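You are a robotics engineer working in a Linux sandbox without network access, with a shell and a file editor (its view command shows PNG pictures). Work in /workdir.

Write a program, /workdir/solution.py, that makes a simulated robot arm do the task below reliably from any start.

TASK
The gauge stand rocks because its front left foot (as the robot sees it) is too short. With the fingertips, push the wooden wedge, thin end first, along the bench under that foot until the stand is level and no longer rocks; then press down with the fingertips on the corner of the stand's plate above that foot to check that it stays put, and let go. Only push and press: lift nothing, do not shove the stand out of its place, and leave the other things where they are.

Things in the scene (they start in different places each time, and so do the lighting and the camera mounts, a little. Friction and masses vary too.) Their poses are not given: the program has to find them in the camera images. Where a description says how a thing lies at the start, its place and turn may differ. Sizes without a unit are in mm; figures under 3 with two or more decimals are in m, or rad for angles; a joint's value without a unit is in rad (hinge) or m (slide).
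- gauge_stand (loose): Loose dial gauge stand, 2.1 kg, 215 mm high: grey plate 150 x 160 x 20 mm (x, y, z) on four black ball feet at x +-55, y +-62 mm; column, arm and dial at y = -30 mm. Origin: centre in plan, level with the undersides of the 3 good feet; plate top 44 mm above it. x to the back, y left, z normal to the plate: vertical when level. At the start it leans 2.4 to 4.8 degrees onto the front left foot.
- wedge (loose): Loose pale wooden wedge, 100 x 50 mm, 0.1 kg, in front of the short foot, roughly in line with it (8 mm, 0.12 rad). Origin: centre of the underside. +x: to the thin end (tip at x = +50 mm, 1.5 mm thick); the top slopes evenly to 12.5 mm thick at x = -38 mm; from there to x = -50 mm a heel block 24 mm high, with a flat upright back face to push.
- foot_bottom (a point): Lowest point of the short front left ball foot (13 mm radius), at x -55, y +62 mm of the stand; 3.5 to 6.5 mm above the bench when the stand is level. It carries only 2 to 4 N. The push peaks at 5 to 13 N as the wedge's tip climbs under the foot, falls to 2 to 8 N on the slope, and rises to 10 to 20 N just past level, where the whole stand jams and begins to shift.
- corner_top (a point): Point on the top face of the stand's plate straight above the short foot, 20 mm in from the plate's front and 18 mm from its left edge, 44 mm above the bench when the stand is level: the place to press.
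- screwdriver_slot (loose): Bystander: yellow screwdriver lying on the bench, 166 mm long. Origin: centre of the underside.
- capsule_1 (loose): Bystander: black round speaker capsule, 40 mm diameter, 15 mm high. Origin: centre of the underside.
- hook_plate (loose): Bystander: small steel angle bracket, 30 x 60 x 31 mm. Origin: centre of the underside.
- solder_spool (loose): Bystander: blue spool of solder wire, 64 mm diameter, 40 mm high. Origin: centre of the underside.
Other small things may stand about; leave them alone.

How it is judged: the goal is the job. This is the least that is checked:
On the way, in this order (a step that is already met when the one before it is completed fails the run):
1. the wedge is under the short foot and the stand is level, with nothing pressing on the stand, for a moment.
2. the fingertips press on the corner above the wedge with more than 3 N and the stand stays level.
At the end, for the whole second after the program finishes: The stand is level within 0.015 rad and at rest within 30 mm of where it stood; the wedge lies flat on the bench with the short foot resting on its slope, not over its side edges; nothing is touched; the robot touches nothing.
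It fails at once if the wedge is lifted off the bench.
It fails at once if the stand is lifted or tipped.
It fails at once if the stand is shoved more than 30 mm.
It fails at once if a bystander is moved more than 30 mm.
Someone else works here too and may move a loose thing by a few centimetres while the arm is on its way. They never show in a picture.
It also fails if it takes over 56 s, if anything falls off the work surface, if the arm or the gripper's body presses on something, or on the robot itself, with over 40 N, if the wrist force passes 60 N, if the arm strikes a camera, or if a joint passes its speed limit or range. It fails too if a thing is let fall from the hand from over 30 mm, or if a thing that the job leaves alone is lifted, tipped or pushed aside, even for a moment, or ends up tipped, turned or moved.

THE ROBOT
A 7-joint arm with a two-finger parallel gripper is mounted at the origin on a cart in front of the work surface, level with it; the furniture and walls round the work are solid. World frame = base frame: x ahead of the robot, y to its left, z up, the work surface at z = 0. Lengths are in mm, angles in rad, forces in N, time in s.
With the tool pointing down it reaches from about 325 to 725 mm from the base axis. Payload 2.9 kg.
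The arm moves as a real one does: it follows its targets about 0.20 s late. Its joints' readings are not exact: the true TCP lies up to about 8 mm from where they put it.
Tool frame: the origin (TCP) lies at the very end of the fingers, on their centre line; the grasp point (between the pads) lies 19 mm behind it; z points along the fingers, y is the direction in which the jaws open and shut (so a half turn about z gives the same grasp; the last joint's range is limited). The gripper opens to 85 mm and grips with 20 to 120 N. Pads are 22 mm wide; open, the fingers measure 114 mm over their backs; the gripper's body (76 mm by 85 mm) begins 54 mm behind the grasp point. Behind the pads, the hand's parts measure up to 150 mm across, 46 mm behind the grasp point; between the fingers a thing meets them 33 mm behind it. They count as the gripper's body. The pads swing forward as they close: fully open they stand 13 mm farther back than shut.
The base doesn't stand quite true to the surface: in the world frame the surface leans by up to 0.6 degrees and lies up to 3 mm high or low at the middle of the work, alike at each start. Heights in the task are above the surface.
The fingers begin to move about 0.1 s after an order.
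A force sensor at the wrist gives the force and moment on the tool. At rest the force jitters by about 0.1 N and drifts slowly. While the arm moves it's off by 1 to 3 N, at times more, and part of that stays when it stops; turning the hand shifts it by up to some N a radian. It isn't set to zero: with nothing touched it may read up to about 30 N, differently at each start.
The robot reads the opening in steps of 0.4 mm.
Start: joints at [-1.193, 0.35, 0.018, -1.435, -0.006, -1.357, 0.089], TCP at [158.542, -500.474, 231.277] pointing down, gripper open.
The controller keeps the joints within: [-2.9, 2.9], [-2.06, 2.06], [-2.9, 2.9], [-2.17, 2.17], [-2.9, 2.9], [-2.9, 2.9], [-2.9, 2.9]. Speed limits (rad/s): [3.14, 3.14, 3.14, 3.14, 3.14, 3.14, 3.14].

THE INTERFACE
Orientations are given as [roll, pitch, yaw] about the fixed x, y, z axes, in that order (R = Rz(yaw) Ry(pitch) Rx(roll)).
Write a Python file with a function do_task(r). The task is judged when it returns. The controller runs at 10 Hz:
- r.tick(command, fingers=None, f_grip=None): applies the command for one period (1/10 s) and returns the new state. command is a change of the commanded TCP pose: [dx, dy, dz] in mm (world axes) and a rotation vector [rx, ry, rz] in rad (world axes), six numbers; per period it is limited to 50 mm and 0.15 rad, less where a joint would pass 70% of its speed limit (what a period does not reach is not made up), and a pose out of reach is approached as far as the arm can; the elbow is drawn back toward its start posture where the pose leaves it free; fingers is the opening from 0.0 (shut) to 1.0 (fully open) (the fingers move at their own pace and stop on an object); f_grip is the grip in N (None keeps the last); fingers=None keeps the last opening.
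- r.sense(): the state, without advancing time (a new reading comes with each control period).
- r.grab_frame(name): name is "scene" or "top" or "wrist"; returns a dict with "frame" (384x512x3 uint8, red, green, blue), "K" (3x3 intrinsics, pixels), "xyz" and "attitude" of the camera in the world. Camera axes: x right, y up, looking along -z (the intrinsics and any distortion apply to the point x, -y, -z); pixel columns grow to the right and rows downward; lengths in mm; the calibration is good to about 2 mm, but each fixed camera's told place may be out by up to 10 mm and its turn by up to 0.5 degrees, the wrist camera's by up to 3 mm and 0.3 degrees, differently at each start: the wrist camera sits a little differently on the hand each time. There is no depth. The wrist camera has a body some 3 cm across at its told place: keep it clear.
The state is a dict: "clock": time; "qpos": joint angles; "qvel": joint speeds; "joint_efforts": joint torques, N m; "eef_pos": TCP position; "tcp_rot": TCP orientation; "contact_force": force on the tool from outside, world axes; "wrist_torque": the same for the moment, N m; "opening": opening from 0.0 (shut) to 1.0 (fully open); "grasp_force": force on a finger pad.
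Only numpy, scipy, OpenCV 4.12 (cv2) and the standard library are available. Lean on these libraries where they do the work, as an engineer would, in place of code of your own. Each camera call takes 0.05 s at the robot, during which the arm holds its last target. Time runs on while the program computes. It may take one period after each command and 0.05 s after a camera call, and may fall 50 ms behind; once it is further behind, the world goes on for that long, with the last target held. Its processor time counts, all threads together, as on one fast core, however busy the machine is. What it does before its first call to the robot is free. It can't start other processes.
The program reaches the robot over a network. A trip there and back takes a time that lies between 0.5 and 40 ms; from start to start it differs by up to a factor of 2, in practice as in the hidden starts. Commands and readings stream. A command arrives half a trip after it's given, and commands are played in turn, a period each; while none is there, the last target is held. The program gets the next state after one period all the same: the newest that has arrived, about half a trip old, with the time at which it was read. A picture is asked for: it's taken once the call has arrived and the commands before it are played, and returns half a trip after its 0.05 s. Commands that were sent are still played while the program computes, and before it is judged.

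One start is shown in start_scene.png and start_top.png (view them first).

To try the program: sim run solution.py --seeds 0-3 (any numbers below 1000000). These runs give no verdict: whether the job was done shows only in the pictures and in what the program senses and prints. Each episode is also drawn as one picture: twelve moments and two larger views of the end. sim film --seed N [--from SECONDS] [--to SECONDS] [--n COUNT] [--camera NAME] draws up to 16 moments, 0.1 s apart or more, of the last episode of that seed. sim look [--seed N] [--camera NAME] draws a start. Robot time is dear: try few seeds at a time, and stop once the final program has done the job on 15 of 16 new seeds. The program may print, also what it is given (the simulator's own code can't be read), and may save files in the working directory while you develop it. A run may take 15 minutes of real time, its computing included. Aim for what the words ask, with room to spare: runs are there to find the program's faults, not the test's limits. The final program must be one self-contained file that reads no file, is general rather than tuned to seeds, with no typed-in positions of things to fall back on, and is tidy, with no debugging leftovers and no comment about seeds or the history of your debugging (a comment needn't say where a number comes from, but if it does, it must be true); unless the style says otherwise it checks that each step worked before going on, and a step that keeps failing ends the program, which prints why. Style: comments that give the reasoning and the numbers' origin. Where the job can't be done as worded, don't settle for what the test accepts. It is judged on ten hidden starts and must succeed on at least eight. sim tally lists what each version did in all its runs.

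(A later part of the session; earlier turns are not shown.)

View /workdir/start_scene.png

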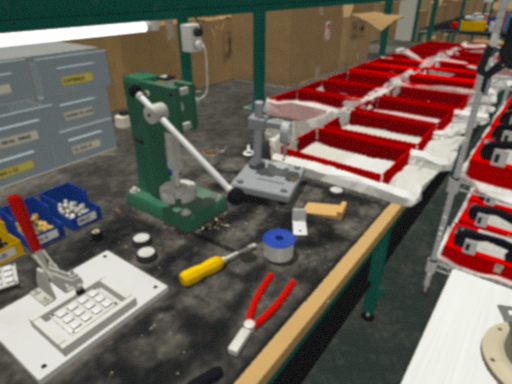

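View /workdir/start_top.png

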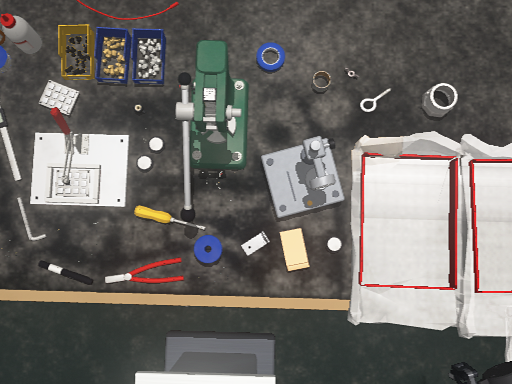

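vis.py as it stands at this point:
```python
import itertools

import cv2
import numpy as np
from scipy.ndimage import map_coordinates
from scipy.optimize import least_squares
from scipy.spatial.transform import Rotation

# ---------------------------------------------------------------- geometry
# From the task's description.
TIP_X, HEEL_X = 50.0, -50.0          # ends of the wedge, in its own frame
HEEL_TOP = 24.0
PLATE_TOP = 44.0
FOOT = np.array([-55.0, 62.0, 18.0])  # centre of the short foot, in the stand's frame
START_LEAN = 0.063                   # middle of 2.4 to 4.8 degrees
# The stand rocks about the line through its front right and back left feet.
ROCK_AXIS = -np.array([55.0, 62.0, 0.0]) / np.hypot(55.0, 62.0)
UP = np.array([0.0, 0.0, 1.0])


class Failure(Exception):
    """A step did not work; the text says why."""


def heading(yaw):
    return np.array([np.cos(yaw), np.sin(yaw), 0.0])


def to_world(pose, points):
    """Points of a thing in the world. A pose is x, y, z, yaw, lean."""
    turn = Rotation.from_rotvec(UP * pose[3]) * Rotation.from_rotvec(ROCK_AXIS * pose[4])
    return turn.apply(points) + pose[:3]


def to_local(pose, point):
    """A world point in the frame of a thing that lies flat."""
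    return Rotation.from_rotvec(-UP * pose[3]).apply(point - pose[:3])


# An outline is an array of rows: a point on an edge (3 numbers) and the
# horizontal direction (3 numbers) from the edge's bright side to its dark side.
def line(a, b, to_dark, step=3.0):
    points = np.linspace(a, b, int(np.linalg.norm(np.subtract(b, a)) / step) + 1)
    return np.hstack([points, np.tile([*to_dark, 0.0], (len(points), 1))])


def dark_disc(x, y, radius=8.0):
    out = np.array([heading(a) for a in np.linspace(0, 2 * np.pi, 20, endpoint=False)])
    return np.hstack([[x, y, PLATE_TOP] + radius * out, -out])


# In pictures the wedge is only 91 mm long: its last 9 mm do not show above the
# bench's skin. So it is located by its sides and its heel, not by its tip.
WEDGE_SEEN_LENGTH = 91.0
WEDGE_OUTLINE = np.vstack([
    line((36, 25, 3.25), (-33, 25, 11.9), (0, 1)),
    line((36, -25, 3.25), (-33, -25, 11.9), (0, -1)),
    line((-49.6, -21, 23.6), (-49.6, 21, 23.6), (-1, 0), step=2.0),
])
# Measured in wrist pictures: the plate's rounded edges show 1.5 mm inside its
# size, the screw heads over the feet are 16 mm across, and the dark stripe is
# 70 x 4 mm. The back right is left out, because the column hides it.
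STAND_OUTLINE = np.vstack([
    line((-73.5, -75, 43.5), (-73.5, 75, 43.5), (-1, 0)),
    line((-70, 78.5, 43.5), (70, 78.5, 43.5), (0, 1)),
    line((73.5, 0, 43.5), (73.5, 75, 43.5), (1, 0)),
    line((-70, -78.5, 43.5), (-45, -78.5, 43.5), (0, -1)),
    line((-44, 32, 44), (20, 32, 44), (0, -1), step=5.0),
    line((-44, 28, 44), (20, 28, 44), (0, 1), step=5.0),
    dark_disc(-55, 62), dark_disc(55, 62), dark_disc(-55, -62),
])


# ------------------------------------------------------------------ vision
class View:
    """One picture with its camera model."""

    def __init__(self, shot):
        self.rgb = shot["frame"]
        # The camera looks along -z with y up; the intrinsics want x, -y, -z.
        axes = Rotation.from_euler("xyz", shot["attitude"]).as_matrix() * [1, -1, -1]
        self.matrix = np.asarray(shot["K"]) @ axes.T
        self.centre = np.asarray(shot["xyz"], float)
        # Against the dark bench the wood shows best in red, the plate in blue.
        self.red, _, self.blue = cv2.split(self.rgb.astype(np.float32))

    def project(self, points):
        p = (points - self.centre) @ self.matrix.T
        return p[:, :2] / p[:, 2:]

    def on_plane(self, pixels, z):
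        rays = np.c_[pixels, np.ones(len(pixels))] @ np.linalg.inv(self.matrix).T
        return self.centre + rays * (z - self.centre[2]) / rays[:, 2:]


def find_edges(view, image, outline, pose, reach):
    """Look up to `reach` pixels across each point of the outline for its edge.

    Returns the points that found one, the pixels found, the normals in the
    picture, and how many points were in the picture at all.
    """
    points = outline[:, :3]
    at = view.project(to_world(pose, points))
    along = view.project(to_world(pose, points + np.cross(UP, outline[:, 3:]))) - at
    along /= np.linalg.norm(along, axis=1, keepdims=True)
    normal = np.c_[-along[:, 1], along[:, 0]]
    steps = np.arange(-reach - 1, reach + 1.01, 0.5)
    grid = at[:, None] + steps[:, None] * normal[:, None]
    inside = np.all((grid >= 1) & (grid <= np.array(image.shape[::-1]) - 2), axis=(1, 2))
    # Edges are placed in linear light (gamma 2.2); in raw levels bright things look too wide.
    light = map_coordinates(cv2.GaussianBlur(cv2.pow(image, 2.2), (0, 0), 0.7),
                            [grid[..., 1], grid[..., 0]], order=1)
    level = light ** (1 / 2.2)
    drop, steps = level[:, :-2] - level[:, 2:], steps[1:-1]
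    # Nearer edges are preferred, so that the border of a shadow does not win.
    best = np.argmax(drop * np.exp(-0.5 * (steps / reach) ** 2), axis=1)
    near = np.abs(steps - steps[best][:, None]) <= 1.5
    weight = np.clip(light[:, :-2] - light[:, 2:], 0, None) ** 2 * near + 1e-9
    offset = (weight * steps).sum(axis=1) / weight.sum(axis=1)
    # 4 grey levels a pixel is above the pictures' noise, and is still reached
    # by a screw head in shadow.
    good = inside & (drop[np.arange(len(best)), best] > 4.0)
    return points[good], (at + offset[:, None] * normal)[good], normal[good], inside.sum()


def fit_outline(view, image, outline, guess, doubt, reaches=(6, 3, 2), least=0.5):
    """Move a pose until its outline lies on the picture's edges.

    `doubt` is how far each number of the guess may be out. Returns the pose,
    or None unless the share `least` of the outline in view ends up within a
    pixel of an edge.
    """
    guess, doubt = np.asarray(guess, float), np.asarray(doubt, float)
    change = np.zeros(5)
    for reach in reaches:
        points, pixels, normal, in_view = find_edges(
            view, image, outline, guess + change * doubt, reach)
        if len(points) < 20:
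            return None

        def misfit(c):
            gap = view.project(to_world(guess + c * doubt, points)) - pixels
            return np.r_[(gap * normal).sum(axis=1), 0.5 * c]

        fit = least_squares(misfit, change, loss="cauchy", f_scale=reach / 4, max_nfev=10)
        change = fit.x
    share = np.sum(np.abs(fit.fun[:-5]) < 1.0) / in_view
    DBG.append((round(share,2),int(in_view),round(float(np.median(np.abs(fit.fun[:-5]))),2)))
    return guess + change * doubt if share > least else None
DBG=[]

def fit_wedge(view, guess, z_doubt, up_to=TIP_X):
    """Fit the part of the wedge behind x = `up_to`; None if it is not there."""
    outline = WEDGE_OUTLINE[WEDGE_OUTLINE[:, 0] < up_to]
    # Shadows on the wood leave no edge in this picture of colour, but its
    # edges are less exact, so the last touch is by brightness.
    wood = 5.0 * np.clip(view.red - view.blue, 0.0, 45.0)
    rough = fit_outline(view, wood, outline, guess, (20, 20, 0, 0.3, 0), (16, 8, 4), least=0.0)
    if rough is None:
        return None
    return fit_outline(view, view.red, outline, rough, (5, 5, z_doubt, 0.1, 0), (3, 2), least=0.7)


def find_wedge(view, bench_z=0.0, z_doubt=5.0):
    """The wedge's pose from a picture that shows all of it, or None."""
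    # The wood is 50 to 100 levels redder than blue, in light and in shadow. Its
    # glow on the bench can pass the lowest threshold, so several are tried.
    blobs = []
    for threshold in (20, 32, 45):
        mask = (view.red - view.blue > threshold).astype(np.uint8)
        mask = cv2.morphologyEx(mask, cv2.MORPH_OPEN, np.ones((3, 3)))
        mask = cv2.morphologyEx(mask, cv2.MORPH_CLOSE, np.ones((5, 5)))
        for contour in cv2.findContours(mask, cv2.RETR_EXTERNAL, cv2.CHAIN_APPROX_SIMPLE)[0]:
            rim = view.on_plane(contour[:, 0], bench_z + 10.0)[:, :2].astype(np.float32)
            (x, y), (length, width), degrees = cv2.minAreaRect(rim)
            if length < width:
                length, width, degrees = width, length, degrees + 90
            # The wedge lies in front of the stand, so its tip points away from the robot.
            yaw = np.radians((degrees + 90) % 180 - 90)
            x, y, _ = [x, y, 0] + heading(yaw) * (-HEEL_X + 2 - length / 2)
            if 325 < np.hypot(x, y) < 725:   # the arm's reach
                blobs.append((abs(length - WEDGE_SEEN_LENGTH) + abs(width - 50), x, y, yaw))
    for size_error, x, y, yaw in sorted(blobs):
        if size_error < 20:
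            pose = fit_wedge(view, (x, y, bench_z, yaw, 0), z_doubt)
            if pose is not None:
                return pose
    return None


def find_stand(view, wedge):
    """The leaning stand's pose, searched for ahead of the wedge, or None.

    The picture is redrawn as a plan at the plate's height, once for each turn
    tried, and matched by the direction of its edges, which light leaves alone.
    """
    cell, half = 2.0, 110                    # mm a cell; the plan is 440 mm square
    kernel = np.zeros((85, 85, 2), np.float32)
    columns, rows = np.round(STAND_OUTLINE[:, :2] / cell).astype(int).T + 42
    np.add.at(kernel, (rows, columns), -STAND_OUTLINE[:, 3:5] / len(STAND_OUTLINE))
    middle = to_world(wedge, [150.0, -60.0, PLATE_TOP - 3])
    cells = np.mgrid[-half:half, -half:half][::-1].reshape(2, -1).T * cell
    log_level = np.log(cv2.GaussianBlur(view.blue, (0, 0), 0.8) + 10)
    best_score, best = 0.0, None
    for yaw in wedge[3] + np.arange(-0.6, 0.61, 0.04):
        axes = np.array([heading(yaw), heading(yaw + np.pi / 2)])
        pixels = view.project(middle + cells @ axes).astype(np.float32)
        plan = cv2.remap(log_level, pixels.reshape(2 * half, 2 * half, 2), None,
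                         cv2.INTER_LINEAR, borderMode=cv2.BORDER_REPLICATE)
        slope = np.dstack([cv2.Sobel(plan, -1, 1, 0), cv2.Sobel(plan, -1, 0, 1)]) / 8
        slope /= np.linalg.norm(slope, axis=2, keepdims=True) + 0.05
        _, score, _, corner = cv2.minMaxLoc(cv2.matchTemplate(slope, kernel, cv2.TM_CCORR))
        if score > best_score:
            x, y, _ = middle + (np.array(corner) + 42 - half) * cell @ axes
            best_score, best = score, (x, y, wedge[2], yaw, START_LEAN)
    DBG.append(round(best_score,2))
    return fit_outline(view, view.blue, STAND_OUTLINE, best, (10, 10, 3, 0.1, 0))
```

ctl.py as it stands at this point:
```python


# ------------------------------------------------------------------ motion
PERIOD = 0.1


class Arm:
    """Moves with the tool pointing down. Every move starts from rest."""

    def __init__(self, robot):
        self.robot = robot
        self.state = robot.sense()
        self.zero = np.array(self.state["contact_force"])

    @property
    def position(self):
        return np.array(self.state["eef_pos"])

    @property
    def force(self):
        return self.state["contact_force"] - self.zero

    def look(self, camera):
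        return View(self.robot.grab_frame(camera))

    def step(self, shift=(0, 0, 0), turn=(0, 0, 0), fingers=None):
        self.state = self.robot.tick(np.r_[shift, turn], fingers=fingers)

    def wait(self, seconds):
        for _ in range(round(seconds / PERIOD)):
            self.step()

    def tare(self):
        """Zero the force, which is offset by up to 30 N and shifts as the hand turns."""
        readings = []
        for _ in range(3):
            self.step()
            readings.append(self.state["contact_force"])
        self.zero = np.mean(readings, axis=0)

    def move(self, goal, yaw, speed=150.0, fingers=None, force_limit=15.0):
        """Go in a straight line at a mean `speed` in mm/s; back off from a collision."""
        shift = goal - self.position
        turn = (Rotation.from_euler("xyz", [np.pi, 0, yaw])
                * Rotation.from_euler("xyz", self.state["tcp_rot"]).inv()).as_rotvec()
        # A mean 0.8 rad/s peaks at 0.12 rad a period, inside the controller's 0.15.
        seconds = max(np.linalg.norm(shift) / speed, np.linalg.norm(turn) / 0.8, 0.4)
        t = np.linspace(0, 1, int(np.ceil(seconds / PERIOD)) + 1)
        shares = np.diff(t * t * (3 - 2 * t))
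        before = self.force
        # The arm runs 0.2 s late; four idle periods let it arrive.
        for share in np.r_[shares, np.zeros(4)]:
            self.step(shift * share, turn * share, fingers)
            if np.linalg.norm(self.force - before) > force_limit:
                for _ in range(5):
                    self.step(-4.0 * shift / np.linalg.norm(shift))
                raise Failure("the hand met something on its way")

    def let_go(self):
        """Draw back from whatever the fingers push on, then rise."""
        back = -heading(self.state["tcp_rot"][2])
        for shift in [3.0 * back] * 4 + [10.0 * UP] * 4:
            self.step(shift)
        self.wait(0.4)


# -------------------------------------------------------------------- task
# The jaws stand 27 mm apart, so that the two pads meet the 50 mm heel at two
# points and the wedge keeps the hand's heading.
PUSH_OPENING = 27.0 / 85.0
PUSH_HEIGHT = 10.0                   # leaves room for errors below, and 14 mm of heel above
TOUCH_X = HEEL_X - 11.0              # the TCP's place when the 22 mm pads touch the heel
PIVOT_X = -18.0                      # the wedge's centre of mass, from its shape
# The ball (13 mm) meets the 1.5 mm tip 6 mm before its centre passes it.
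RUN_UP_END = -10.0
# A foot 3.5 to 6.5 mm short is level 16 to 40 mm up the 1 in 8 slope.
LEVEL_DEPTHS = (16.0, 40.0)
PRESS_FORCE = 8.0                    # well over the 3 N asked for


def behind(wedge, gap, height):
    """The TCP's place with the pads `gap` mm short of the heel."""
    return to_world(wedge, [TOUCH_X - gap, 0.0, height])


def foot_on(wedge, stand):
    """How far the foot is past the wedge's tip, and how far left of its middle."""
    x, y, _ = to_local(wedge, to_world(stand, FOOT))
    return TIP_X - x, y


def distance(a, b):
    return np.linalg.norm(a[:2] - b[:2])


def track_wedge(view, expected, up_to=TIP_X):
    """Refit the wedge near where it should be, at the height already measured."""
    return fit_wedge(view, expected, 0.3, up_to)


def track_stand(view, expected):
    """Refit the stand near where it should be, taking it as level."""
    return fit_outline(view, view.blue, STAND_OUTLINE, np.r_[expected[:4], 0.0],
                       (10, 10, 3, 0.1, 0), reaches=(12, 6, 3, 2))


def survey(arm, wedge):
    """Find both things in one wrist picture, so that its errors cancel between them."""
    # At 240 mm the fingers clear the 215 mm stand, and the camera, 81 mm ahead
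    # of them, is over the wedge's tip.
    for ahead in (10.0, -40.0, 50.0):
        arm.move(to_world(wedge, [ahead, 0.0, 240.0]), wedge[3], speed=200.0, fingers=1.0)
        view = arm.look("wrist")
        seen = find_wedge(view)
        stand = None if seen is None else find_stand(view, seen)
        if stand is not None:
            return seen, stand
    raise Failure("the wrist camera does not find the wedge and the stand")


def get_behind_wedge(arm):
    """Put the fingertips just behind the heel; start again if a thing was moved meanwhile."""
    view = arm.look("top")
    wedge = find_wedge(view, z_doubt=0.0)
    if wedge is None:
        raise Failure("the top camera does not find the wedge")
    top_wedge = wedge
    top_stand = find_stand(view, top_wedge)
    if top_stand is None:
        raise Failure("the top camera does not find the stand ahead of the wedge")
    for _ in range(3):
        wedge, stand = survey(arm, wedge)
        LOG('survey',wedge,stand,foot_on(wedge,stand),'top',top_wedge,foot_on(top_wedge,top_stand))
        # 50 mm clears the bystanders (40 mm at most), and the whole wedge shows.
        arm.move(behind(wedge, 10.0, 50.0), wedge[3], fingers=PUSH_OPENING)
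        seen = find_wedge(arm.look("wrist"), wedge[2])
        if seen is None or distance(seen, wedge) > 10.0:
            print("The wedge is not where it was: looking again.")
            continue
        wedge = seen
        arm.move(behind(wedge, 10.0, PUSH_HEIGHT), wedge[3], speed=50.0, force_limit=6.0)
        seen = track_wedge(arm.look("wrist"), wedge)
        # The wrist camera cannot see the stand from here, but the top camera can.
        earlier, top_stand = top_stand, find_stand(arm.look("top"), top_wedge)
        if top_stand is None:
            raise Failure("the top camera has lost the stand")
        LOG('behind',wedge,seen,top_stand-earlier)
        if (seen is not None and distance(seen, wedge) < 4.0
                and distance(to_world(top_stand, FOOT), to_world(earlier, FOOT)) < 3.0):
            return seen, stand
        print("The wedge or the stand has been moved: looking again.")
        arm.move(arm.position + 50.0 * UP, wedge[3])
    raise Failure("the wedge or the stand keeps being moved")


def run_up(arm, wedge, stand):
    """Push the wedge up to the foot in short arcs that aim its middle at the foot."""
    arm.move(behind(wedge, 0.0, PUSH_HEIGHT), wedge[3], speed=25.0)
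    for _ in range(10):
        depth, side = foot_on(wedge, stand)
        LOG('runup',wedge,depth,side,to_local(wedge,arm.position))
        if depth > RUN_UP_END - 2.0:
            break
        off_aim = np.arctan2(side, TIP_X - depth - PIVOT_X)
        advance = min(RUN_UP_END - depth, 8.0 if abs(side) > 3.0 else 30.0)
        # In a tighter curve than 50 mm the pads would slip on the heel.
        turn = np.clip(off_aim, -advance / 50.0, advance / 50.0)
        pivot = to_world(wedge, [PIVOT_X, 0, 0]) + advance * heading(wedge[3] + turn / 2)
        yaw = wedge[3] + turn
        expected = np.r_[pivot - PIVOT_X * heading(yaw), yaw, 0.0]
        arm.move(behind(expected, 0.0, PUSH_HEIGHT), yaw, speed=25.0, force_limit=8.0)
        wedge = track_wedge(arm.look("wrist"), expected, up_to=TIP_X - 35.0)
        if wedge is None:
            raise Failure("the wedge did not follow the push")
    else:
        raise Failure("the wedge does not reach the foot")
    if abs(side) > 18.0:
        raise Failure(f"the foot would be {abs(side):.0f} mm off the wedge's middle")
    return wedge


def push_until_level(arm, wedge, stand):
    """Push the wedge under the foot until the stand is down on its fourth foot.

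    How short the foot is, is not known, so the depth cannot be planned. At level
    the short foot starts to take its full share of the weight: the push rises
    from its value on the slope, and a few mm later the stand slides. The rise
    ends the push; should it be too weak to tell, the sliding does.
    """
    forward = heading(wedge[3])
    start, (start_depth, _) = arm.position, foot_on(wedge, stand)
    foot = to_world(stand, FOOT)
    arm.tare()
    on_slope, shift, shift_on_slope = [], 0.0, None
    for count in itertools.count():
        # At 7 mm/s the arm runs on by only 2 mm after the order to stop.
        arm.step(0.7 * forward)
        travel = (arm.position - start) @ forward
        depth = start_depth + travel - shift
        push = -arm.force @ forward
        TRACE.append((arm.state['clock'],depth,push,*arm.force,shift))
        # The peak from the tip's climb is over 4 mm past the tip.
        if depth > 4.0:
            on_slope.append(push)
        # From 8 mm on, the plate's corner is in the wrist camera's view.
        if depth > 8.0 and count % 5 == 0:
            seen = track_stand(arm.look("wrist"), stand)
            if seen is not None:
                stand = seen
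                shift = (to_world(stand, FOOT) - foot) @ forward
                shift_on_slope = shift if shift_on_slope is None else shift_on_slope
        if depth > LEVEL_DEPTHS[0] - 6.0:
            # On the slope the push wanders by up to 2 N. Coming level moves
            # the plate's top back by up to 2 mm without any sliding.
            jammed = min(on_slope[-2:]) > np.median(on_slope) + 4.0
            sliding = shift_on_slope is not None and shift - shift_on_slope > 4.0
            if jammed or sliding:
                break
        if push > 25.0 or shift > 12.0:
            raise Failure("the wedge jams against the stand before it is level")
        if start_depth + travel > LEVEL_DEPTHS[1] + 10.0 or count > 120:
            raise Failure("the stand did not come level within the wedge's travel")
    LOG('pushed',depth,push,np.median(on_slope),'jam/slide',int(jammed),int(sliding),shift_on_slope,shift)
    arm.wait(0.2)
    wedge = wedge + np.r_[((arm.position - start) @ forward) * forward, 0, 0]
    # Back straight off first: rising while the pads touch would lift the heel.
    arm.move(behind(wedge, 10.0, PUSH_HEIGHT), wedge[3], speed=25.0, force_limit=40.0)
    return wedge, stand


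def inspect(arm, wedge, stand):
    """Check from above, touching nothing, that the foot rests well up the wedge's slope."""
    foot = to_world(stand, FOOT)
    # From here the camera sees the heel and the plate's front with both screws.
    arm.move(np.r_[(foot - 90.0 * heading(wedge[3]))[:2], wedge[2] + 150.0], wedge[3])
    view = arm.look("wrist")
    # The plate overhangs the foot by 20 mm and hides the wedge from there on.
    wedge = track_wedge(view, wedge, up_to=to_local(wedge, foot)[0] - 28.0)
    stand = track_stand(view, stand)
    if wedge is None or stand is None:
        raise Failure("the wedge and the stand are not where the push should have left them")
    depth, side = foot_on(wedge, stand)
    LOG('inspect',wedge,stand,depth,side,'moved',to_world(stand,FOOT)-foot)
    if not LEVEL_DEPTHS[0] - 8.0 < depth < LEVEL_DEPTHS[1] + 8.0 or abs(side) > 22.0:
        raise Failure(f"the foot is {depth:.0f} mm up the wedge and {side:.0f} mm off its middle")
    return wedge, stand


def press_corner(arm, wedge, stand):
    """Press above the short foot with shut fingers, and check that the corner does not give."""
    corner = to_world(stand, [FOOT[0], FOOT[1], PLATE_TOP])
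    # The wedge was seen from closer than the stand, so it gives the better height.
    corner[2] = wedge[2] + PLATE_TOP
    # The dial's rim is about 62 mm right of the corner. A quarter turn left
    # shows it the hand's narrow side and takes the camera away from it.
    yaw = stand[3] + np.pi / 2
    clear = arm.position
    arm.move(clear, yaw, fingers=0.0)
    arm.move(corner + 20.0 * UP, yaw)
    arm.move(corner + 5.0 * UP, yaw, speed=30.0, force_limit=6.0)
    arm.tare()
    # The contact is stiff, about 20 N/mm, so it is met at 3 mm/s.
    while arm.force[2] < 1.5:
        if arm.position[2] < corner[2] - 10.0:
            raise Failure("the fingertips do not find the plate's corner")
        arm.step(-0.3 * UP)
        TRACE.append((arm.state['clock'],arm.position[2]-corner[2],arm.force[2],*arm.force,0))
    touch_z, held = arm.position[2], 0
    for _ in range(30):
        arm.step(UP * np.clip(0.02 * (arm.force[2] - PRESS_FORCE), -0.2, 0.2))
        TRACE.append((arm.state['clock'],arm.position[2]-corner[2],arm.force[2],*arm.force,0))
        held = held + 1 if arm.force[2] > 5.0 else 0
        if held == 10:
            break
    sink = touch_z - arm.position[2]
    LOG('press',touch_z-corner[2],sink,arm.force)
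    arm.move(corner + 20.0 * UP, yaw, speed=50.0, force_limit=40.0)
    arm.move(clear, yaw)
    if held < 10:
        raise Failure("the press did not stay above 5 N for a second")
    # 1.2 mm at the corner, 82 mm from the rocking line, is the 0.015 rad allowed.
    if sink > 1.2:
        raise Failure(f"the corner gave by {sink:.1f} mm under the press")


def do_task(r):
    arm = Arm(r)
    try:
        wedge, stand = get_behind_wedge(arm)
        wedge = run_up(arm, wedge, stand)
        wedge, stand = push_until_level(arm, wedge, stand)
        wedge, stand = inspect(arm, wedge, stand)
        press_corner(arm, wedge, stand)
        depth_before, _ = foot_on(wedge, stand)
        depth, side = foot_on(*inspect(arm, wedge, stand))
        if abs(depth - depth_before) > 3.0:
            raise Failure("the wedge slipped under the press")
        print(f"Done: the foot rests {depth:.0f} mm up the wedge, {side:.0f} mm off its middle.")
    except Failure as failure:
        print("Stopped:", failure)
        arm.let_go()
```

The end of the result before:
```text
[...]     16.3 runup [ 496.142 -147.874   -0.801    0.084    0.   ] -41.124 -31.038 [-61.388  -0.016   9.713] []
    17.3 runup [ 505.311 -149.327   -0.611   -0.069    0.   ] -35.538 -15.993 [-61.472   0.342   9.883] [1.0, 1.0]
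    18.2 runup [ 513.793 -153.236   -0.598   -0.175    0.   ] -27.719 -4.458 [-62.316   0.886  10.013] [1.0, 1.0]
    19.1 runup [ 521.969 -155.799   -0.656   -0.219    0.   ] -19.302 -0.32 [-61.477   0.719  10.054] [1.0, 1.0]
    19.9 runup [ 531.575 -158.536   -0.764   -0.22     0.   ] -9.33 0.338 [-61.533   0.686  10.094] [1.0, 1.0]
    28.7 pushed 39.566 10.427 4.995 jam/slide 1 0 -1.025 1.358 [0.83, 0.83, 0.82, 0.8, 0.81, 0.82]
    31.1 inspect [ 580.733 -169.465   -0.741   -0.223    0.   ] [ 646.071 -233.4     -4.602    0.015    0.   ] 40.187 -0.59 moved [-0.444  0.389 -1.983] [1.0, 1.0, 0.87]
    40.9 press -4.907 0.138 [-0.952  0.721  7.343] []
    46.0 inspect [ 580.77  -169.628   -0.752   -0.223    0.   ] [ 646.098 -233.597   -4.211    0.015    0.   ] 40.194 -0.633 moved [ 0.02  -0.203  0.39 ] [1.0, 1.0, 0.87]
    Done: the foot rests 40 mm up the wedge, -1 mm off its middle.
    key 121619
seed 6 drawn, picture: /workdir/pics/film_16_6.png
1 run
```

```bash
cd /workdir; python3 - <<'E'
import pickle,numpy as np
np.set_printoptions(precision=1,suppress=True,linewidth=200)
F,S,T=pickle.load(open('d/e_94006.pkl','rb'));T=np.array(T);print(T[:70:2,[1,2,5,6]].T)
E
sim film --seed 7 --from 15 --to 37 --n 12 --camera wrist
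```

```text
[[-10.1  -9.4  -8.   -6.5  -5.   -4.6  -4.4  -3.8  -3.6  -3.   -1.7   1.4   5.6   7.6   9.1  10.7  11.7  13.2  14.6  15.5  16.8  18.1  19.3  20.3  21.1  21.5  22.   22.5  22.9  23.2  23.9  24.7
   25.9  25.1  26.2]
 [  0.2   0.5   0.5   0.7   0.7   1.6   2.1   5.2   6.    5.6   5.4   4.6   4.    3.7   3.9   3.9   3.6   4.1   3.5   3.8   3.6   3.5   3.9   4.9   5.9   6.7   6.7   7.1   7.    7.9   7.9   8.
    8.    7.3   7.5]
 [ -0.1   0.3   0.5   0.6   0.7   0.9   0.9   2.1   2.4   1.5   1.1   0.9   0.5   0.3   0.2   0.2   0.    0.2   0.1  -0.4  -0.1  -0.6  -0.4   0.1  -0.    0.6   0.9   0.6  -0.    0.3  -0.4  -0.6
   -0.8  -1.1  -0.9]
 [  0.    0.    0.    0.    0.    0.    0.    0.    0.    0.    0.    0.    0.    0.    0.    0.    0.6   0.6   0.7   0.7   0.7   0.8   0.8   1.    1.    1.    1.1   1.1   1.2   1.2   1.2   1.5
    1.5   3.9   3.9]]
picture: /workdir/pics/part_0_7.png
```

View /workdir/pics/part_0_7.png

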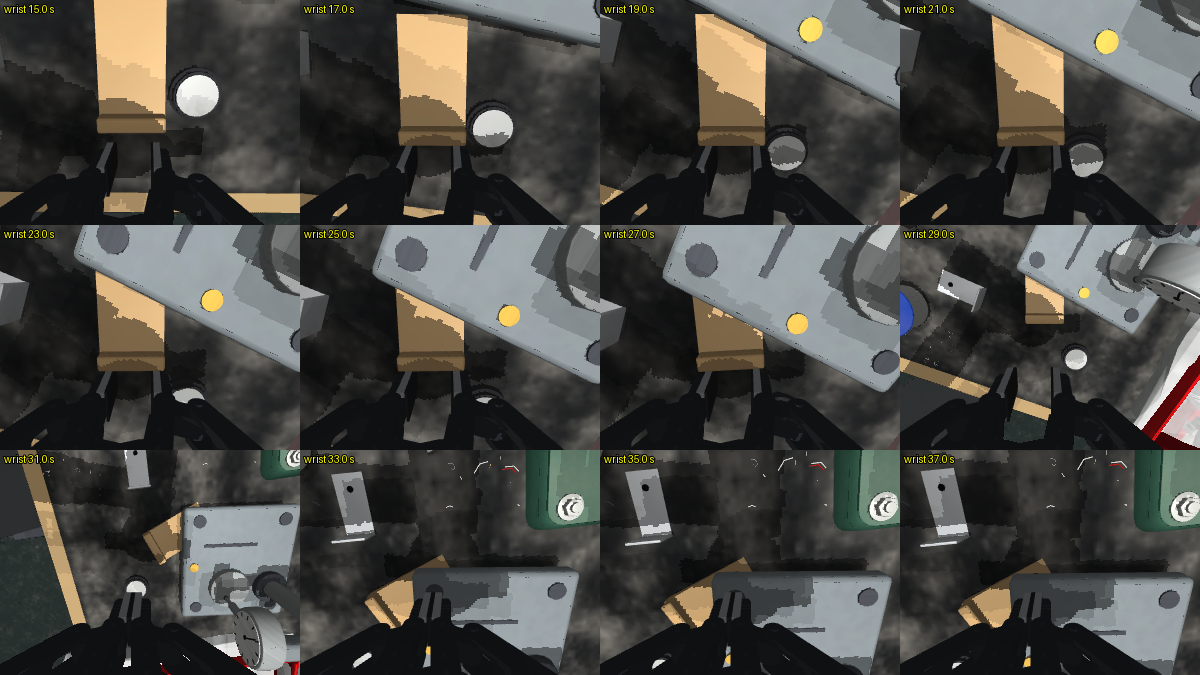

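```bash
cd /workdir; python3 - <<'E'
import pickle,glob,numpy as np
np.set_printoptions(precision=1,suppress=True,linewidth=200)
for f in sorted(glob.glob('d/r_*')):
    F,S,T=pickle.load(open(f,'rb'));T=np.array(T);t=np.array([s['clock'] for s in S]);f_=np.array([s['contact_force'] for s in S]);q=np.array([s['qpos'] for s in S])
    cut=np.where(np.diff(T[:,0])>3)[0][0];A,B=T[:cut+1],T[cut+1:]
    def dev(a,b):x=f_[(t>a)&(t<b)];return np.linalg.norm(x-x[0],axis=1).max().round(1)
    p=A[A[:,1]>4];m=np.convolve(p[:,2],np.ones(8)/8,'valid');base=np.minimum.accumulate(m);rise=p[7:,2]-base
    k=np.argmin(m)+4
    print(f,dev(0,3.4),dev(3.6,A[0,0]),dev(A[-1,0]+1.5,B[0,0]),dev(B[-1,0]+1,99),'maxrise before min',rise[:max(k-7,1)].max().round(1),'min at',p[k,1].round(1),'trig',p[7:,1][np.argmax(rise>3.5)].round(1),'q',np.abs(q).max(0).round(2).tolist())
E
cat > solution.py <<'E'
"""Level the gauge stand by pushing the wedge under its short foot, then press to check.

1. The top camera finds the wedge and the stand roughly, the wrist camera exactly.
2. Two fingertips push the wedge up to the foot, aiming it on the way.
3. They push on slowly until the force shows that the stand is level.
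4. They press on the corner above the foot; pictures before and after check the result.

Lengths are in mm, angles in rad, forces in N.
"""
import itertools

import cv2
import numpy as np
from scipy.ndimage import map_coordinates
from scipy.optimize import least_squares
from scipy.spatial.transform import Rotation


class Failure(Exception):
    """A step did not work; the text says why."""


class Moved(Failure):
    """A thing is not where it was last seen; worth another look."""


# ---------------------------------------------------------------- geometry
# From the task's description.
TIP_X, HEEL_X = 50.0, -50.0           # ends of the wedge, in its own frame
PLATE_TOP = 44.0
FOOT = np.array([-55.0, 62.0, 18.0])  # stand's frame: centre of the 13 mm ball, about 5 mm short
START_LEAN = 0.063                    # middle of 2.4 to 4.8 degrees
# The stand rocks about the line through its front right and back left feet.
ROCK_AXIS = -np.array([55.0, 62.0, 0.0]) / np.hypot(55.0, 62.0)
UP = np.array([0.0, 0.0, 1.0])


def heading(yaw):
    return np.array([np.cos(yaw), np.sin(yaw), 0.0])


def distance(a, b):
    """Distance in plan."""
    return np.linalg.norm(a[:2] - b[:2])


def to_world(pose, points):
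    """Points of a thing in the world. A pose is x, y, z, yaw, lean."""
    turn = Rotation.from_rotvec(UP * pose[3]) * Rotation.from_rotvec(ROCK_AXIS * pose[4])
    return turn.apply(points) + pose[:3]


def to_local(pose, point):
    """A world point in the frame of a thing that lies flat."""
    return Rotation.from_rotvec(-UP * pose[3]).apply(point - pose[:3])


# An outline is an array of rows: a point on an edge (3 numbers) and the
# horizontal direction from the edge's bright side to its dark side (3 numbers).
def line(a, b, to_dark, step=3.0):
    points = np.linspace(a, b, int(np.linalg.norm(np.subtract(b, a)) / step) + 1)
    return np.hstack([points, np.tile([*to_dark, 0.0], (len(points), 1))])


def screw_head(x, y):
    out = np.array([heading(a) for a in np.linspace(0, 2 * np.pi, 20, endpoint=False)])
    return np.hstack([[x, y, PLATE_TOP] + 8.0 * out, -out])


# Measured in wrist pictures, the wedge is only 91 mm long: its last 9 mm do not
# show above the bench. So it is located by its sides and its heel, not its tip.
WEDGE_SEEN_LENGTH = 91.0
WEDGE_OUTLINE = np.vstack([
    line((36, 25, 3.25), (-33, 25, 11.9), (0, 1)),
    line((36, -25, 3.25), (-33, -25, 11.9), (0, -1)),
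    line((-49.6, -21, 23.6), (-49.6, 21, 23.6), (-1, 0), step=2.0),
])
# Measured in wrist pictures: the plate's rounded edges show 1.5 mm inside its
# size, the dark screw heads over the feet are 16 mm across, and a dark stripe
# of 70 x 4 mm lies at y = 30. The back right is left out: the column hides it.
STAND_OUTLINE = np.vstack([
    line((-73.5, -75, 43.5), (-73.5, 75, 43.5), (-1, 0)),
    line((-70, 78.5, 43.5), (70, 78.5, 43.5), (0, 1)),
    line((73.5, 0, 43.5), (73.5, 75, 43.5), (1, 0)),
    line((-70, -78.5, 43.5), (-45, -78.5, 43.5), (0, -1)),
    line((-44, 32, 44), (20, 32, 44), (0, -1), step=5.0),
    line((-44, 28, 44), (20, 28, 44), (0, 1), step=5.0),
    screw_head(-55, 62), screw_head(55, 62), screw_head(-55, -62),
])


# ------------------------------------------------------------------ vision
class View:
    """One picture with its camera model."""

    def __init__(self, shot):
        # The camera looks along -z with y up; the intrinsics want x, -y, -z.
        axes = Rotation.from_euler("xyz", shot["attitude"]).as_matrix() * [1, -1, -1]
        self.matrix = np.asarray(shot["K"]) @ axes.T
        self.centre = np.asarray(shot["xyz"], float)
        # Against the dark bench the wood shows best in red, the plate in blue.
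        self.red, _, self.blue = cv2.split(shot["frame"].astype(np.float32))

    def project(self, points):
        p = (points - self.centre) @ self.matrix.T
        return p[:, :2] / p[:, 2:]

    def on_plane(self, pixels, z):
        rays = np.c_[pixels, np.ones(len(pixels))] @ np.linalg.inv(self.matrix).T
        return self.centre + rays * (z - self.centre[2]) / rays[:, 2:]


def find_edges(view, image, outline, pose, reach):
    """Look up to `reach` pixels across each point of the outline for its edge.

    Returns the points that found one, the pixels found, the normals in the
    picture, and how many points were in the picture at all.
    """
    points = outline[:, :3]
    at = view.project(to_world(pose, points))
    along = view.project(to_world(pose, points + np.cross(UP, outline[:, 3:]))) - at
    along /= np.linalg.norm(along, axis=1, keepdims=True)
    normal = np.c_[-along[:, 1], along[:, 0]]
    steps = np.arange(-reach - 1, reach + 1.01, 0.5)
    grid = at[:, None] + steps[:, None] * normal[:, None]
    inside = np.all((grid >= 1) & (grid <= np.array(image.shape[::-1]) - 2), axis=(1, 2))
    # Edges are placed in linear light (gamma 2.2): in raw levels bright things
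    # look too wide, and so too near.
    light = map_coordinates(cv2.GaussianBlur(cv2.pow(image, 2.2), (0, 0), 0.7),
                            [grid[..., 1], grid[..., 0]], order=1)
    level = light ** (1 / 2.2)
    drop, steps = level[:, :-2] - level[:, 2:], steps[1:-1]
    # Nearer edges are preferred, so that the border of a shadow seldom wins.
    best = np.argmax(drop * np.exp(-0.5 * (steps / reach) ** 2), axis=1)
    near = np.abs(steps - steps[best][:, None]) <= 1.5
    weight = np.clip(light[:, :-2] - light[:, 2:], 0, None) ** 2 * near + 1e-9
    offset = (weight * steps).sum(axis=1) / weight.sum(axis=1)
    # A drop of under 4 levels a pixel is taken for noise.
    good = inside & (drop[np.arange(len(best)), best] > 4.0)
    return points[good], (at + offset[:, None] * normal)[good], normal[good], inside.sum()


def fit_outline(view, image, outline, guess, doubt, reaches, least=0.5):
    """Move a pose until its outline lies on the picture's edges.

    `doubt` is how far each number of the guess may be out; 0 holds it fixed.
    Returns the pose, or None unless more than the share `least` of the outline
    in view ends up within a pixel of an edge.
    """
    guess, doubt = np.asarray(guess, float), np.asarray(doubt, float)
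    change = np.zeros(5)
    for reach in reaches:
        points, pixels, normal, in_view = find_edges(
            view, image, outline, guess + change * doubt, reach)
        if len(points) < 20:
            return None

        def misfit(c):
            gap = view.project(to_world(guess + c * doubt, points)) - pixels
            return np.r_[(gap * normal).sum(axis=1), 0.5 * c]

        # The Cauchy loss ignores the points that are hidden or took a wrong edge.
        fit = least_squares(misfit, change, loss="cauchy", f_scale=reach / 4, max_nfev=10)
        change = fit.x
    share = np.sum(np.abs(fit.fun[:-5]) < 1.0) / in_view
    return guess + change * doubt if share > least else None


def fit_wedge(view, guess, z_doubt=0.3, up_to=TIP_X):
    """Fit the part of the wedge behind x = `up_to`; None if it is not near the guess."""
    outline = WEDGE_OUTLINE[WEDGE_OUTLINE[:, 0] < up_to]
    # Shadows on the wood leave no edge in this picture of its colour. Its edges
    # are less exact, though, so the last touch is by brightness.
    wood = 5.0 * np.clip(view.red - view.blue, 0.0, 45.0)
    rough = fit_outline(view, wood, outline, guess, (20, 20, 0, 0.3, 0), (16, 8, 4), least=0.0)
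    if rough is None:
        return None
    return fit_outline(view, view.red, outline, rough, (5, 5, z_doubt, 0.1, 0), (3, 2), least=0.7)


def fit_stand(view, guess, lean):
    """Fit the stand near the guess, or None. One view cannot tell the lean, so it is given."""
    return fit_outline(view, view.blue, STAND_OUTLINE, np.r_[guess[:4], lean],
                       (10, 10, 3, 0.1, 0), (12, 6, 3, 2))


def find_wedge(view, bench_z=0.0, z_doubt=5.0):
    """The wedge's pose from a picture that shows all of it, or None."""
    # The wood is some 50 to 100 levels more red than blue, in shadow too. Its
    # glow on the bench can pass the lowest threshold, so several are tried.
    blobs = []
    for threshold in (20, 32, 45):
        mask = (view.red - view.blue > threshold).astype(np.uint8)
        mask = cv2.morphologyEx(mask, cv2.MORPH_OPEN, np.ones((3, 3)))
        mask = cv2.morphologyEx(mask, cv2.MORPH_CLOSE, np.ones((5, 5)))
        for contour in cv2.findContours(mask, cv2.RETR_EXTERNAL, cv2.CHAIN_APPROX_SIMPLE)[0]:
            rim = view.on_plane(contour[:, 0], bench_z + 10.0)[:, :2].astype(np.float32)
            (x, y), (length, width), degrees = cv2.minAreaRect(rim)
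            if length < width:
                length, width, degrees = width, length, degrees + 90
            # The wedge lies in front of the stand, so its tip points away from the robot.
            yaw = np.radians((degrees + 90) % 180 - 90)
            # Go by the heel's end of the blob; being high, it shows some 2 mm too far back.
            x, y, _ = [x, y, 0] + heading(yaw) * (2.0 - HEEL_X - length / 2)
            size_error = abs(length - WEDGE_SEEN_LENGTH) + abs(width - 50.0)
            if size_error < 20.0 and 325.0 < np.hypot(x, y) < 725.0:  # the arm's reach
                blobs.append((size_error, x, y, yaw))
    for _, x, y, yaw in sorted(blobs):
        pose = fit_wedge(view, (x, y, bench_z, yaw, 0), z_doubt)
        if pose is not None:
            return pose
    return None


def find_stand(view, wedge):
    """The leaning stand's pose, searched for ahead of the wedge, or None.

    The picture is redrawn as a plan at the plate's height, once for each turn
    tried, and matched by the direction of its edges, which light leaves alone.
    """
    # 2 mm cells: a 440 mm plan and a 170 mm pattern, so 135 mm of search each way.
    cell, half, rim = 2.0, 110, 42
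    pattern = np.zeros((2 * rim + 1, 2 * rim + 1, 2), np.float32)
    columns, rows = np.round(STAND_OUTLINE[:, :2] / cell).astype(int).T + rim
    np.add.at(pattern, (rows, columns), -STAND_OUTLINE[:, 3:5])
    # Where the plate's centre would be with the foot 45 mm ahead of the tip.
    middle = to_world(wedge, [TIP_X + 45.0 - FOOT[0], -FOOT[1], PLATE_TOP - 3.0])
    cells = np.mgrid[-half:half, -half:half][::-1].reshape(2, -1).T * cell
    log_level = np.log(cv2.GaussianBlur(view.blue, (0, 0), 0.8) + 10)
    matches = []
    for yaw in wedge[3] + np.arange(-0.6, 0.61, 0.04):
        axes = np.array([heading(yaw), heading(yaw + np.pi / 2)])
        pixels = view.project(middle + cells @ axes).astype(np.float32)
        plan = cv2.remap(log_level, pixels.reshape(2 * half, 2 * half, 2), None,
                         cv2.INTER_LINEAR, borderMode=cv2.BORDER_REPLICATE)
        slope = np.dstack([cv2.Sobel(plan, -1, 1, 0), cv2.Sobel(plan, -1, 0, 1)]) / 8
        slope /= np.linalg.norm(slope, axis=2, keepdims=True) + 0.05
        _, score, _, corner = cv2.minMaxLoc(cv2.matchTemplate(slope, pattern, cv2.TM_CCORR))
        x, y, _ = middle + (np.array(corner) + rim - half) * cell @ axes
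        matches.append((score, x, y, wedge[2], yaw))
    return fit_stand(view, max(matches)[1:], START_LEAN)


# ------------------------------------------------------------------ motion
PERIOD = 0.1


class Arm:
    """Moves with the tool pointing down. Every move starts from rest."""

    def __init__(self, robot):
        self.robot = robot
        self.state = robot.sense()
        self.zero = np.array(self.state["contact_force"])

    @property
    def position(self):
        return np.array(self.state["eef_pos"])

    @property
    def force(self):
        return self.state["contact_force"] - self.zero

    def look(self, camera):
        return View(self.robot.grab_frame(camera))

    def step(self, shift=(0, 0, 0), turn=(0, 0, 0), fingers=None):
        self.state = self.robot.tick(np.r_[shift, turn], fingers=fingers)

    def wait(self, seconds):
        for _ in range(round(seconds / PERIOD)):
            self.step()

    def tare(self):
        """Zero the force, which is offset by up to 30 N and shifts as the hand turns."""
        readings = []
        for _ in range(3):
            self.step()
            readings.append(self.state["contact_force"])
        self.zero = np.mean(readings, axis=0)

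    def move(self, goal, yaw, speed=150.0, fingers=None, force_limit=15.0):
        """Go in a straight line at a mean `speed` in mm/s; back off from a collision."""
        shift = goal - self.position
        turn = (Rotation.from_euler("xyz", [np.pi, 0, yaw])
                * Rotation.from_euler("xyz", self.state["tcp_rot"]).inv()).as_rotvec()
        # A mean 0.8 rad/s peaks at 0.12 rad a period, inside the controller's 0.15.
        seconds = max(np.linalg.norm(shift) / speed, np.linalg.norm(turn) / 0.8, 0.4)
        t = np.linspace(0, 1, int(np.ceil(seconds / PERIOD)) + 1)
        shares = np.diff(t * t * (3 - 2 * t))
        before = self.force
        # The arm runs 0.2 s late; four idle periods let it arrive.
        for share in np.r_[shares, np.zeros(4)]:
            self.step(shift * share, turn * share, fingers)
            if np.linalg.norm(self.force - before) > force_limit:
                for _ in range(5):
                    self.step(-4.0 * shift / np.linalg.norm(shift))
                raise Failure("the hand met something on its way")
        if np.linalg.norm(goal - self.position) > 8.0:
            raise Failure(f"the arm cannot reach {np.round(goal)}")

    def let_go(self):
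        """Draw back from whatever the fingers push on, then rise."""
        back = -heading(self.state["tcp_rot"][2])
        for shift in [3.0 * back] * 4 + [10.0 * UP] * 4:
            self.step(shift)
        self.wait(0.4)


# -------------------------------------------------------------------- task
# The jaws stand 27 mm apart, so that the two pads meet the 50 mm heel at two
# points and the wedge keeps the hand's heading.
PUSH_OPENING = 27.0 / 85.0
PUSH_HEIGHT = 10.0       # clear of the bench and on the 24 mm heel, even if 5 mm out
TOUCH_X = HEEL_X - 11.0  # the TCP's place when the 22 mm pads touch the heel
PIVOT_X = -18.0          # the wedge's centre of mass, from its shape
# "Depth" is how far the foot's centre is past the wedge's tip. The 13 mm ball
# meets the 1.5 mm tip at a depth of -6 mm; the run-up ends before that.
RUN_UP_END = -10.0
# A foot 3.5 to 6.5 mm short is level 16 to 40 mm up the 1 in 8 slope.
LEVEL_DEPTHS = (16.0, 40.0)
PRESS_FORCE = 8.0        # well over the 3 N asked for


def behind(wedge, gap, height):
    """The TCP's place with the pads `gap` mm short of the heel."""
    return to_world(wedge, [TOUCH_X - gap, 0.0, height])


def foot_on(wedge, stand):
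    """The foot's depth, and how far it is left of the wedge's middle."""
    x, y, _ = to_local(wedge, to_world(stand, FOOT))
    return TIP_X - x, y


class Overview:
    """The top camera. It is up to 2 cm out, but sees the stand when the wrist camera cannot."""

    def __init__(self, arm):
        self.arm = arm
        view = arm.look("top")
        self.wedge = find_wedge(view, z_doubt=0.0)
        if self.wedge is None:
            raise Failure("the top camera does not find the wedge")
        self.stand = find_stand(view, self.wedge)
        if self.stand is None:
            raise Failure("the top camera does not find the stand ahead of the wedge")

    def check_stand(self):
        seen = find_stand(self.arm.look("top"), self.wedge)
        if seen is None:  # the arm hides it
            return
        earlier, self.stand = self.stand, seen
        if distance(to_world(seen, FOOT), to_world(earlier, FOOT)) > 6.0:
            raise Moved("the stand is not where it was")


def survey(arm, wedge):
    """Find both things in one wrist picture, so that its errors cancel between them."""
    # At 240 mm the fingers clear the 215 mm stand, and the camera, 81 mm ahead
    # of them, is about over the foot.
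    for ahead in (10.0, -40.0, 50.0):
        arm.move(to_world(wedge, [ahead, 0.0, 240.0]), wedge[3], speed=200.0, fingers=1.0)
        view = arm.look("wrist")
        seen = find_wedge(view)
        stand = None if seen is None else find_stand(view, seen)
        if stand is not None:
            return seen, stand
    raise Failure("the wrist camera does not find the wedge and the stand")


def get_behind(arm, wedge):
    """Lower the fingertips just behind the heel, looking before and after."""
    # 50 mm clears the bystanders (40 mm at most). From this near, the wedge's
    # width in the picture also gives the bench's height.
    arm.move(behind(wedge, 10.0, 50.0), wedge[3], fingers=PUSH_OPENING)
    near = find_wedge(arm.look("wrist"), wedge[2])
    if near is None or distance(near, wedge) > 10.0:
        raise Moved("the wedge is not where it was")
    arm.move(behind(near, 10.0, PUSH_HEIGHT), near[3], speed=50.0, force_limit=8.0)
    seen = fit_wedge(arm.look("wrist"), near)
    if seen is None or distance(seen, near) > 4.0:
        raise Moved("the wedge is not where it was")
    return seen


def run_up(arm, wedge, stand):
    """Push the wedge up to the foot in short arcs that aim its middle at the foot."""
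    arm.move(behind(wedge, 0.0, PUSH_HEIGHT), wedge[3], speed=25.0, force_limit=8.0)
    for _ in range(10):
        depth, side = foot_on(wedge, stand)
        if depth > RUN_UP_END - 2.0:
            if abs(side) > 18.0:  # beyond the pads, which reach 19 mm to each side
                raise Failure(f"the foot would be {abs(side):.0f} mm off the wedge's middle")
            return wedge
        advance = min(RUN_UP_END - depth, 8.0 if abs(side) > 3.0 else 30.0)
        # In trials the wedge followed the pads round a radius of 50 mm.
        off_aim = np.arctan2(side, TIP_X - depth - PIVOT_X)
        turn = np.clip(off_aim, -advance / 50.0, advance / 50.0)
        pivot = to_world(wedge, [PIVOT_X, 0, 0]) + advance * heading(wedge[3] + turn / 2)
        yaw = wedge[3] + turn
        expected = np.r_[pivot - PIVOT_X * heading(yaw), yaw, 0.0]
        arm.move(behind(expected, 0.0, PUSH_HEIGHT), yaw, speed=25.0, force_limit=8.0)
        # The plate's edge may hide the thin end by now.
        wedge = fit_wedge(arm.look("wrist"), expected, up_to=15.0)
        if wedge is None:
            raise Moved("the wedge did not follow the push")
    raise Failure("the wedge does not reach the foot")


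def bring_wedge_to_foot(arm):
    """All that comes before the wedge meets the foot; begun again if a thing is moved."""
    overview = Overview(arm)
    wedge = overview.wedge
    for _ in range(3):
        wedge, stand = survey(arm, wedge)
        try:
            wedge = get_behind(arm, wedge)
            overview.check_stand()
            wedge = run_up(arm, wedge, stand)
            overview.check_stand()
            return wedge, stand
        except Moved as moved:
            print("Looking again:", moved)
            arm.let_go()
    raise Failure("the wedge or the stand keeps moving")


def push_until_level(arm, wedge, stand):
    """Push the wedge under the foot until the stand is down on its fourth foot.

    How short the foot is, is not known, so the depth cannot be planned. At level
    the short foot starts to take its full share of the weight: the push rises
    from its value on the slope, and a few mm later the stand slides. In a trial
    it tilted only 0.004 rad between the two, so either marks level. The rise
    ends the push; should it be too weak to tell, the sliding does.
    """
    forward = heading(wedge[3])
    start, (start_depth, _) = arm.position, foot_on(wedge, stand)
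    foot = to_world(stand, FOOT)
    arm.tare()
    pushes, slope_push, shifts = [], np.inf, []
    for count in itertools.count():
        # At 7 mm/s the arm runs on by only 2 mm after the order to stop.
        arm.step(0.7 * forward)
        travel = (arm.position - start) @ forward
        shift = shifts[-1] if shifts else 0.0
        depth = start_depth + travel - shift
        pushes.append(-arm.force @ forward)
        # By a depth of 8 mm the peak from the tip's climb is more than 8
        # readings past, and the plate's corner is in the wrist camera's view.
        if depth > 8.0:
            slope_push = min(slope_push, np.mean(pushes[-8:]))
            seen = fit_stand(arm.look("wrist"), stand, 0.0) if count % 5 == 0 else None
            if seen is not None:
                stand = seen
                shifts.append((to_world(stand, FOOT) - foot) @ forward)
        # In trials the push wandered by about 1 N on the slope, and coming level
        # moved the plate's top by up to 2.5 mm without any sliding.
        risen = min(pushes[-2:]) > slope_push + 3.5
        sliding = bool(shifts) and shifts[-1] - shifts[0] > 4.0
        if depth > LEVEL_DEPTHS[0] - 6.0 and (risen or sliding):
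            break
        # 25 N is more than the 20 N at which the stand is said to shift.
        if pushes[-1] > 25.0 or shift > 12.0:
            raise Failure("the wedge jams against the stand before it is level")
        if start_depth + travel > LEVEL_DEPTHS[1] + 10.0 or count > 120:
            raise Failure("the stand did not come level within the wedge's travel")
    print(f"Level at a depth of {depth:.0f} mm: the push went from {slope_push:.1f} to "
          f"{pushes[-1]:.1f} N and the foot moved {shift:.0f} mm.")
    arm.wait(0.2)
    wedge = wedge + np.r_[((arm.position - start) @ forward) * forward, 0, 0]
    # Back straight off first: rising while the pads touch would lift the heel.
    arm.move(behind(wedge, 10.0, PUSH_HEIGHT), wedge[3], speed=25.0, force_limit=40.0)
    return wedge, stand


def inspect(arm, wedge, stand):
    """Check from above, touching nothing, that the foot rests well up the wedge's slope."""
    foot = to_world(stand, FOOT)
    # From here the camera sees the heel and the plate's front with both screws.
    arm.move(np.r_[(foot - 90.0 * heading(wedge[3]))[:2], wedge[2] + 150.0], wedge[3])
    view = arm.look("wrist")
    # The plate overhangs the foot by 20 mm and, being high, hides a little more.
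    wedge = fit_wedge(view, wedge, up_to=to_local(wedge, foot)[0] - 28.0)
    stand = fit_stand(view, stand, 0.0)
    if wedge is None or stand is None:
        raise Failure("the wedge and the stand are not where the push should have left them")
    depth, side = foot_on(wedge, stand)
    if not LEVEL_DEPTHS[0] - 8.0 < depth < LEVEL_DEPTHS[1] + 8.0 or abs(side) > 22.0:
        raise Failure(f"the foot is {depth:.0f} mm up the wedge and {side:.0f} mm off its middle")
    return wedge, stand


def press_corner(arm, wedge, stand):
    """Press above the short foot with shut fingers, and check that the corner does not give."""
    corner = to_world(stand, [FOOT[0], FOOT[1], PLATE_TOP])
    # The wedge was seen from closer than the stand, so it gives the height.
    corner[2] = wedge[2] + PLATE_TOP
    # The dial's rim is about 60 mm right of the corner. A quarter turn left
    # shows it the hand's narrow side and takes the camera away from it.
    yaw = stand[3] + np.pi / 2
    clear = arm.position
    arm.move(clear, yaw, fingers=0.0)
    arm.move(corner + 20.0 * UP, yaw)
    arm.move(corner + 5.0 * UP, yaw, speed=30.0, force_limit=8.0)
    arm.tare()
    # The plate is hard and the arm runs late, so they meet at only 3 mm/s.
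    for _ in range(55):
        arm.step(-0.3 * UP)
        if arm.force[2] > 1.5:
            break
    else:
        raise Failure("the fingertips do not find the plate's corner")
    touch_z, held = arm.position[2], 0
    for _ in range(30):
        # A low gain, 0.02 mm a period for each N, keeps the late arm from overshooting.
        arm.step(UP * np.clip(0.02 * (arm.force[2] - PRESS_FORCE), -0.2, 0.2))
        held = held + 1 if arm.force[2] > 5.0 else 0
        if held == 10:
            break
    force, sink = arm.force[2], touch_z - arm.position[2]
    arm.move(corner + 20.0 * UP, yaw, speed=50.0, force_limit=40.0)
    arm.move(clear, yaw)
    if held < 10:
        raise Failure("the press did not stay above 5 N for a second")
    # 1.2 mm at the corner, 82 mm from the rocking line, is the 0.015 rad allowed.
    if sink > 1.2:
        raise Failure(f"the corner gave by {sink:.1f} mm under the press")
    print(f"Pressed with {force:.1f} N; the corner gave {sink:.1f} mm.")


def do_task(r):
    arm = Arm(r)
    try:
        wedge, stand = bring_wedge_to_foot(arm)
        wedge, stand = push_until_level(arm, wedge, stand)
        wedge, stand = inspect(arm, wedge, stand)
        depth_before, _ = foot_on(wedge, stand)
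        press_corner(arm, wedge, stand)
        depth, side = foot_on(*inspect(arm, wedge, stand))
        if abs(depth - depth_before) > 3.0:
            raise Failure("the wedge slipped under the press")
        print(f"Done: the foot rests {depth:.0f} mm up the wedge, "
              f"{abs(side):.0f} mm off its middle.")
    except Failure as failure:
        print("Stopped:", failure)
        arm.let_go()
E
python3 -m pyflakes solution.py 2>&1|head -3; sim run solution.py --seeds 100-105
```

```text
d/r_100828.pkl 4.4 1.7 2.0 2.6 maxrise before min 0.1 min at 19.0 trig 22.8 q [1.2, 0.71, 0.36, 1.84, 0.11, 1.39, 2.2]
d/r_103176.pkl 3.2 4.3 3.2 2.2 maxrise before min 0.2 min at 28.1 trig 36.2 q [1.2, 0.57, 0.3, 2.09, 0.08, 1.36, 1.93]
d/r_103875.pkl 2.4 2.0 4.1 2.4 maxrise before min -0.1 min at 11.9 trig 15.0 q [1.2, 0.72, 0.33, 1.93, 0.11, 1.39, 1.68]
d/r_110435.pkl 2.7 1.9 2.0 2.1 maxrise before min 0.5 min at 34.1 trig 40.0 q [1.2, 0.76, 0.35, 1.85, 0.14, 1.43, 1.67]
d/r_110582.pkl 3.1 2.6 2.9 2.7 maxrise before min 0.2 min at 22.9 trig 30.1 q [1.2, 0.6, 0.33, 1.99, 0.09, 1.36, 2.23]
d/r_121619.pkl 3.0 2.3 2.7 2.4 maxrise before min 0.1 min at 31.2 trig 37.9 q [1.2, 0.71, 0.34, 1.89, 0.11, 1.4, 1.84]
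d/r_91687.pkl 3.3 2.2 4.0 3.2 maxrise before min 0.1 min at 25.9 trig 35.1 q [1.2, 0.59, 0.33, 2.08, 0.08, 1.36, 1.51]
d/r_94006.pkl 3.3 2.6 2.8 2.2 maxrise before min 0.3 min at 16.7 trig 22.6 q [1.2, 0.56, 0.32, 2.11, 0.07, 1.36, 1.71]
d/r_99309.pkl 3.6 2.3 4.8 3.3 maxrise before min 0.2 min at 29.7 trig 35.6 q [1.2, 0.72, 0.35, 1.86, 0.12, 1.41, 2.09]
seed 100: ran (35.1 s, 0.63 s of it while the program computed)
  peaks (forces smoothed over 0.04 s; joint_speed as a share of its limit): {'wrist_N': 11.3, 'joint_speed': 0.36}
  printed:
    Level at a depth of 27 mm: the push went from 3.5 to 7.5 N and the foot moved 0 mm.
    Pressed with 7.8 N; the corner gave 0.1 mm.
    Done: the foot rests 28 mm up the wedge, 1 mm off its middle.
seed 101: ran (33.57 s, 0.65 s of it while the program computed)
  peaks (forces smoothed over 0.04 s; joint_speed as a share of its limit): {'wrist_N': 21.64, 'joint_speed': 0.36}
  printed:
    Level at a depth of 28 mm: the push went from 4.4 to 8.5 N and the foot moved 1 mm.
    Pressed with 8.4 N; the corner gave 0.2 mm.
    Done: the foot rests 28 mm up the wedge, 1 mm off its middle.
seed 102: ran (5.72 s, 0.17 s of it while the program computed)
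  peaks (forces smoothed over 0.04 s; joint_speed as a share of its limit): {'wrist_N': 1.12, 'joint_speed': 0.14}
  printed:
    Stopped: the arm cannot reach [ 513. -142.  240.]
seed 103: ran (20.1 s, 0.64 s of it while the program computed)
  peaks (forces smoothed over 0.04 s; joint_speed as a share of its limit): {'wrist_N': 10.27, 'joint_speed': 0.17}
  printed:
    Level at a depth of 19 mm: the push went from 2.7 to 6.7 N and the foot moved 0 mm.
    Stopped: the arm cannot reach [ 443. -208.    7.]
seed 104: ran (33.42 s, 0.59 s of it while the program computed)
  peaks (forces smoothed over 0.04 s; joint_speed as a share of its limit): {'wrist_N': 23.43, 'joint_speed': 0.37}
  printed:
    Level at a depth of 24 mm: the push went from 4.2 to 8.6 N and the foot moved 0 mm.
    Pressed with 8.3 N; the corner gave 0.2 mm.
    Done: the foot rests 24 mm up the wedge, 1 mm off its middle.
seed 105: ran (35.11 s, 0.55 s of it while the program computed)
  peaks (forces smoothed over 0.04 s; joint_speed as a share of its limit): {'wrist_N': 10.01, 'joint_speed': 0.35}
  printed:
    Level at a depth of 29 mm: the push went from 2.7 to 6.9 N and the foot moved 1 mm.
    Pressed with 7.6 N; the corner gave 0.1 mm.
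    Done: the foot rests 30 mm up the wedge, 3 mm off its middle.
seed 100 drawn, picture: /workdir/pics/film_22_100.png
seed 101 drawn, picture: /workdir/pics/film_22_101.png
seed 102 drawn, picture: /workdir/pics/film_22_102.png
seed 103 drawn, picture: /workdir/pics/film_22_103.png
seed 104 drawn, picture: /workdir/pics/film_22_104.png
seed 105 drawn, picture: /workdir/pics/film_22_105.png
6 run
```

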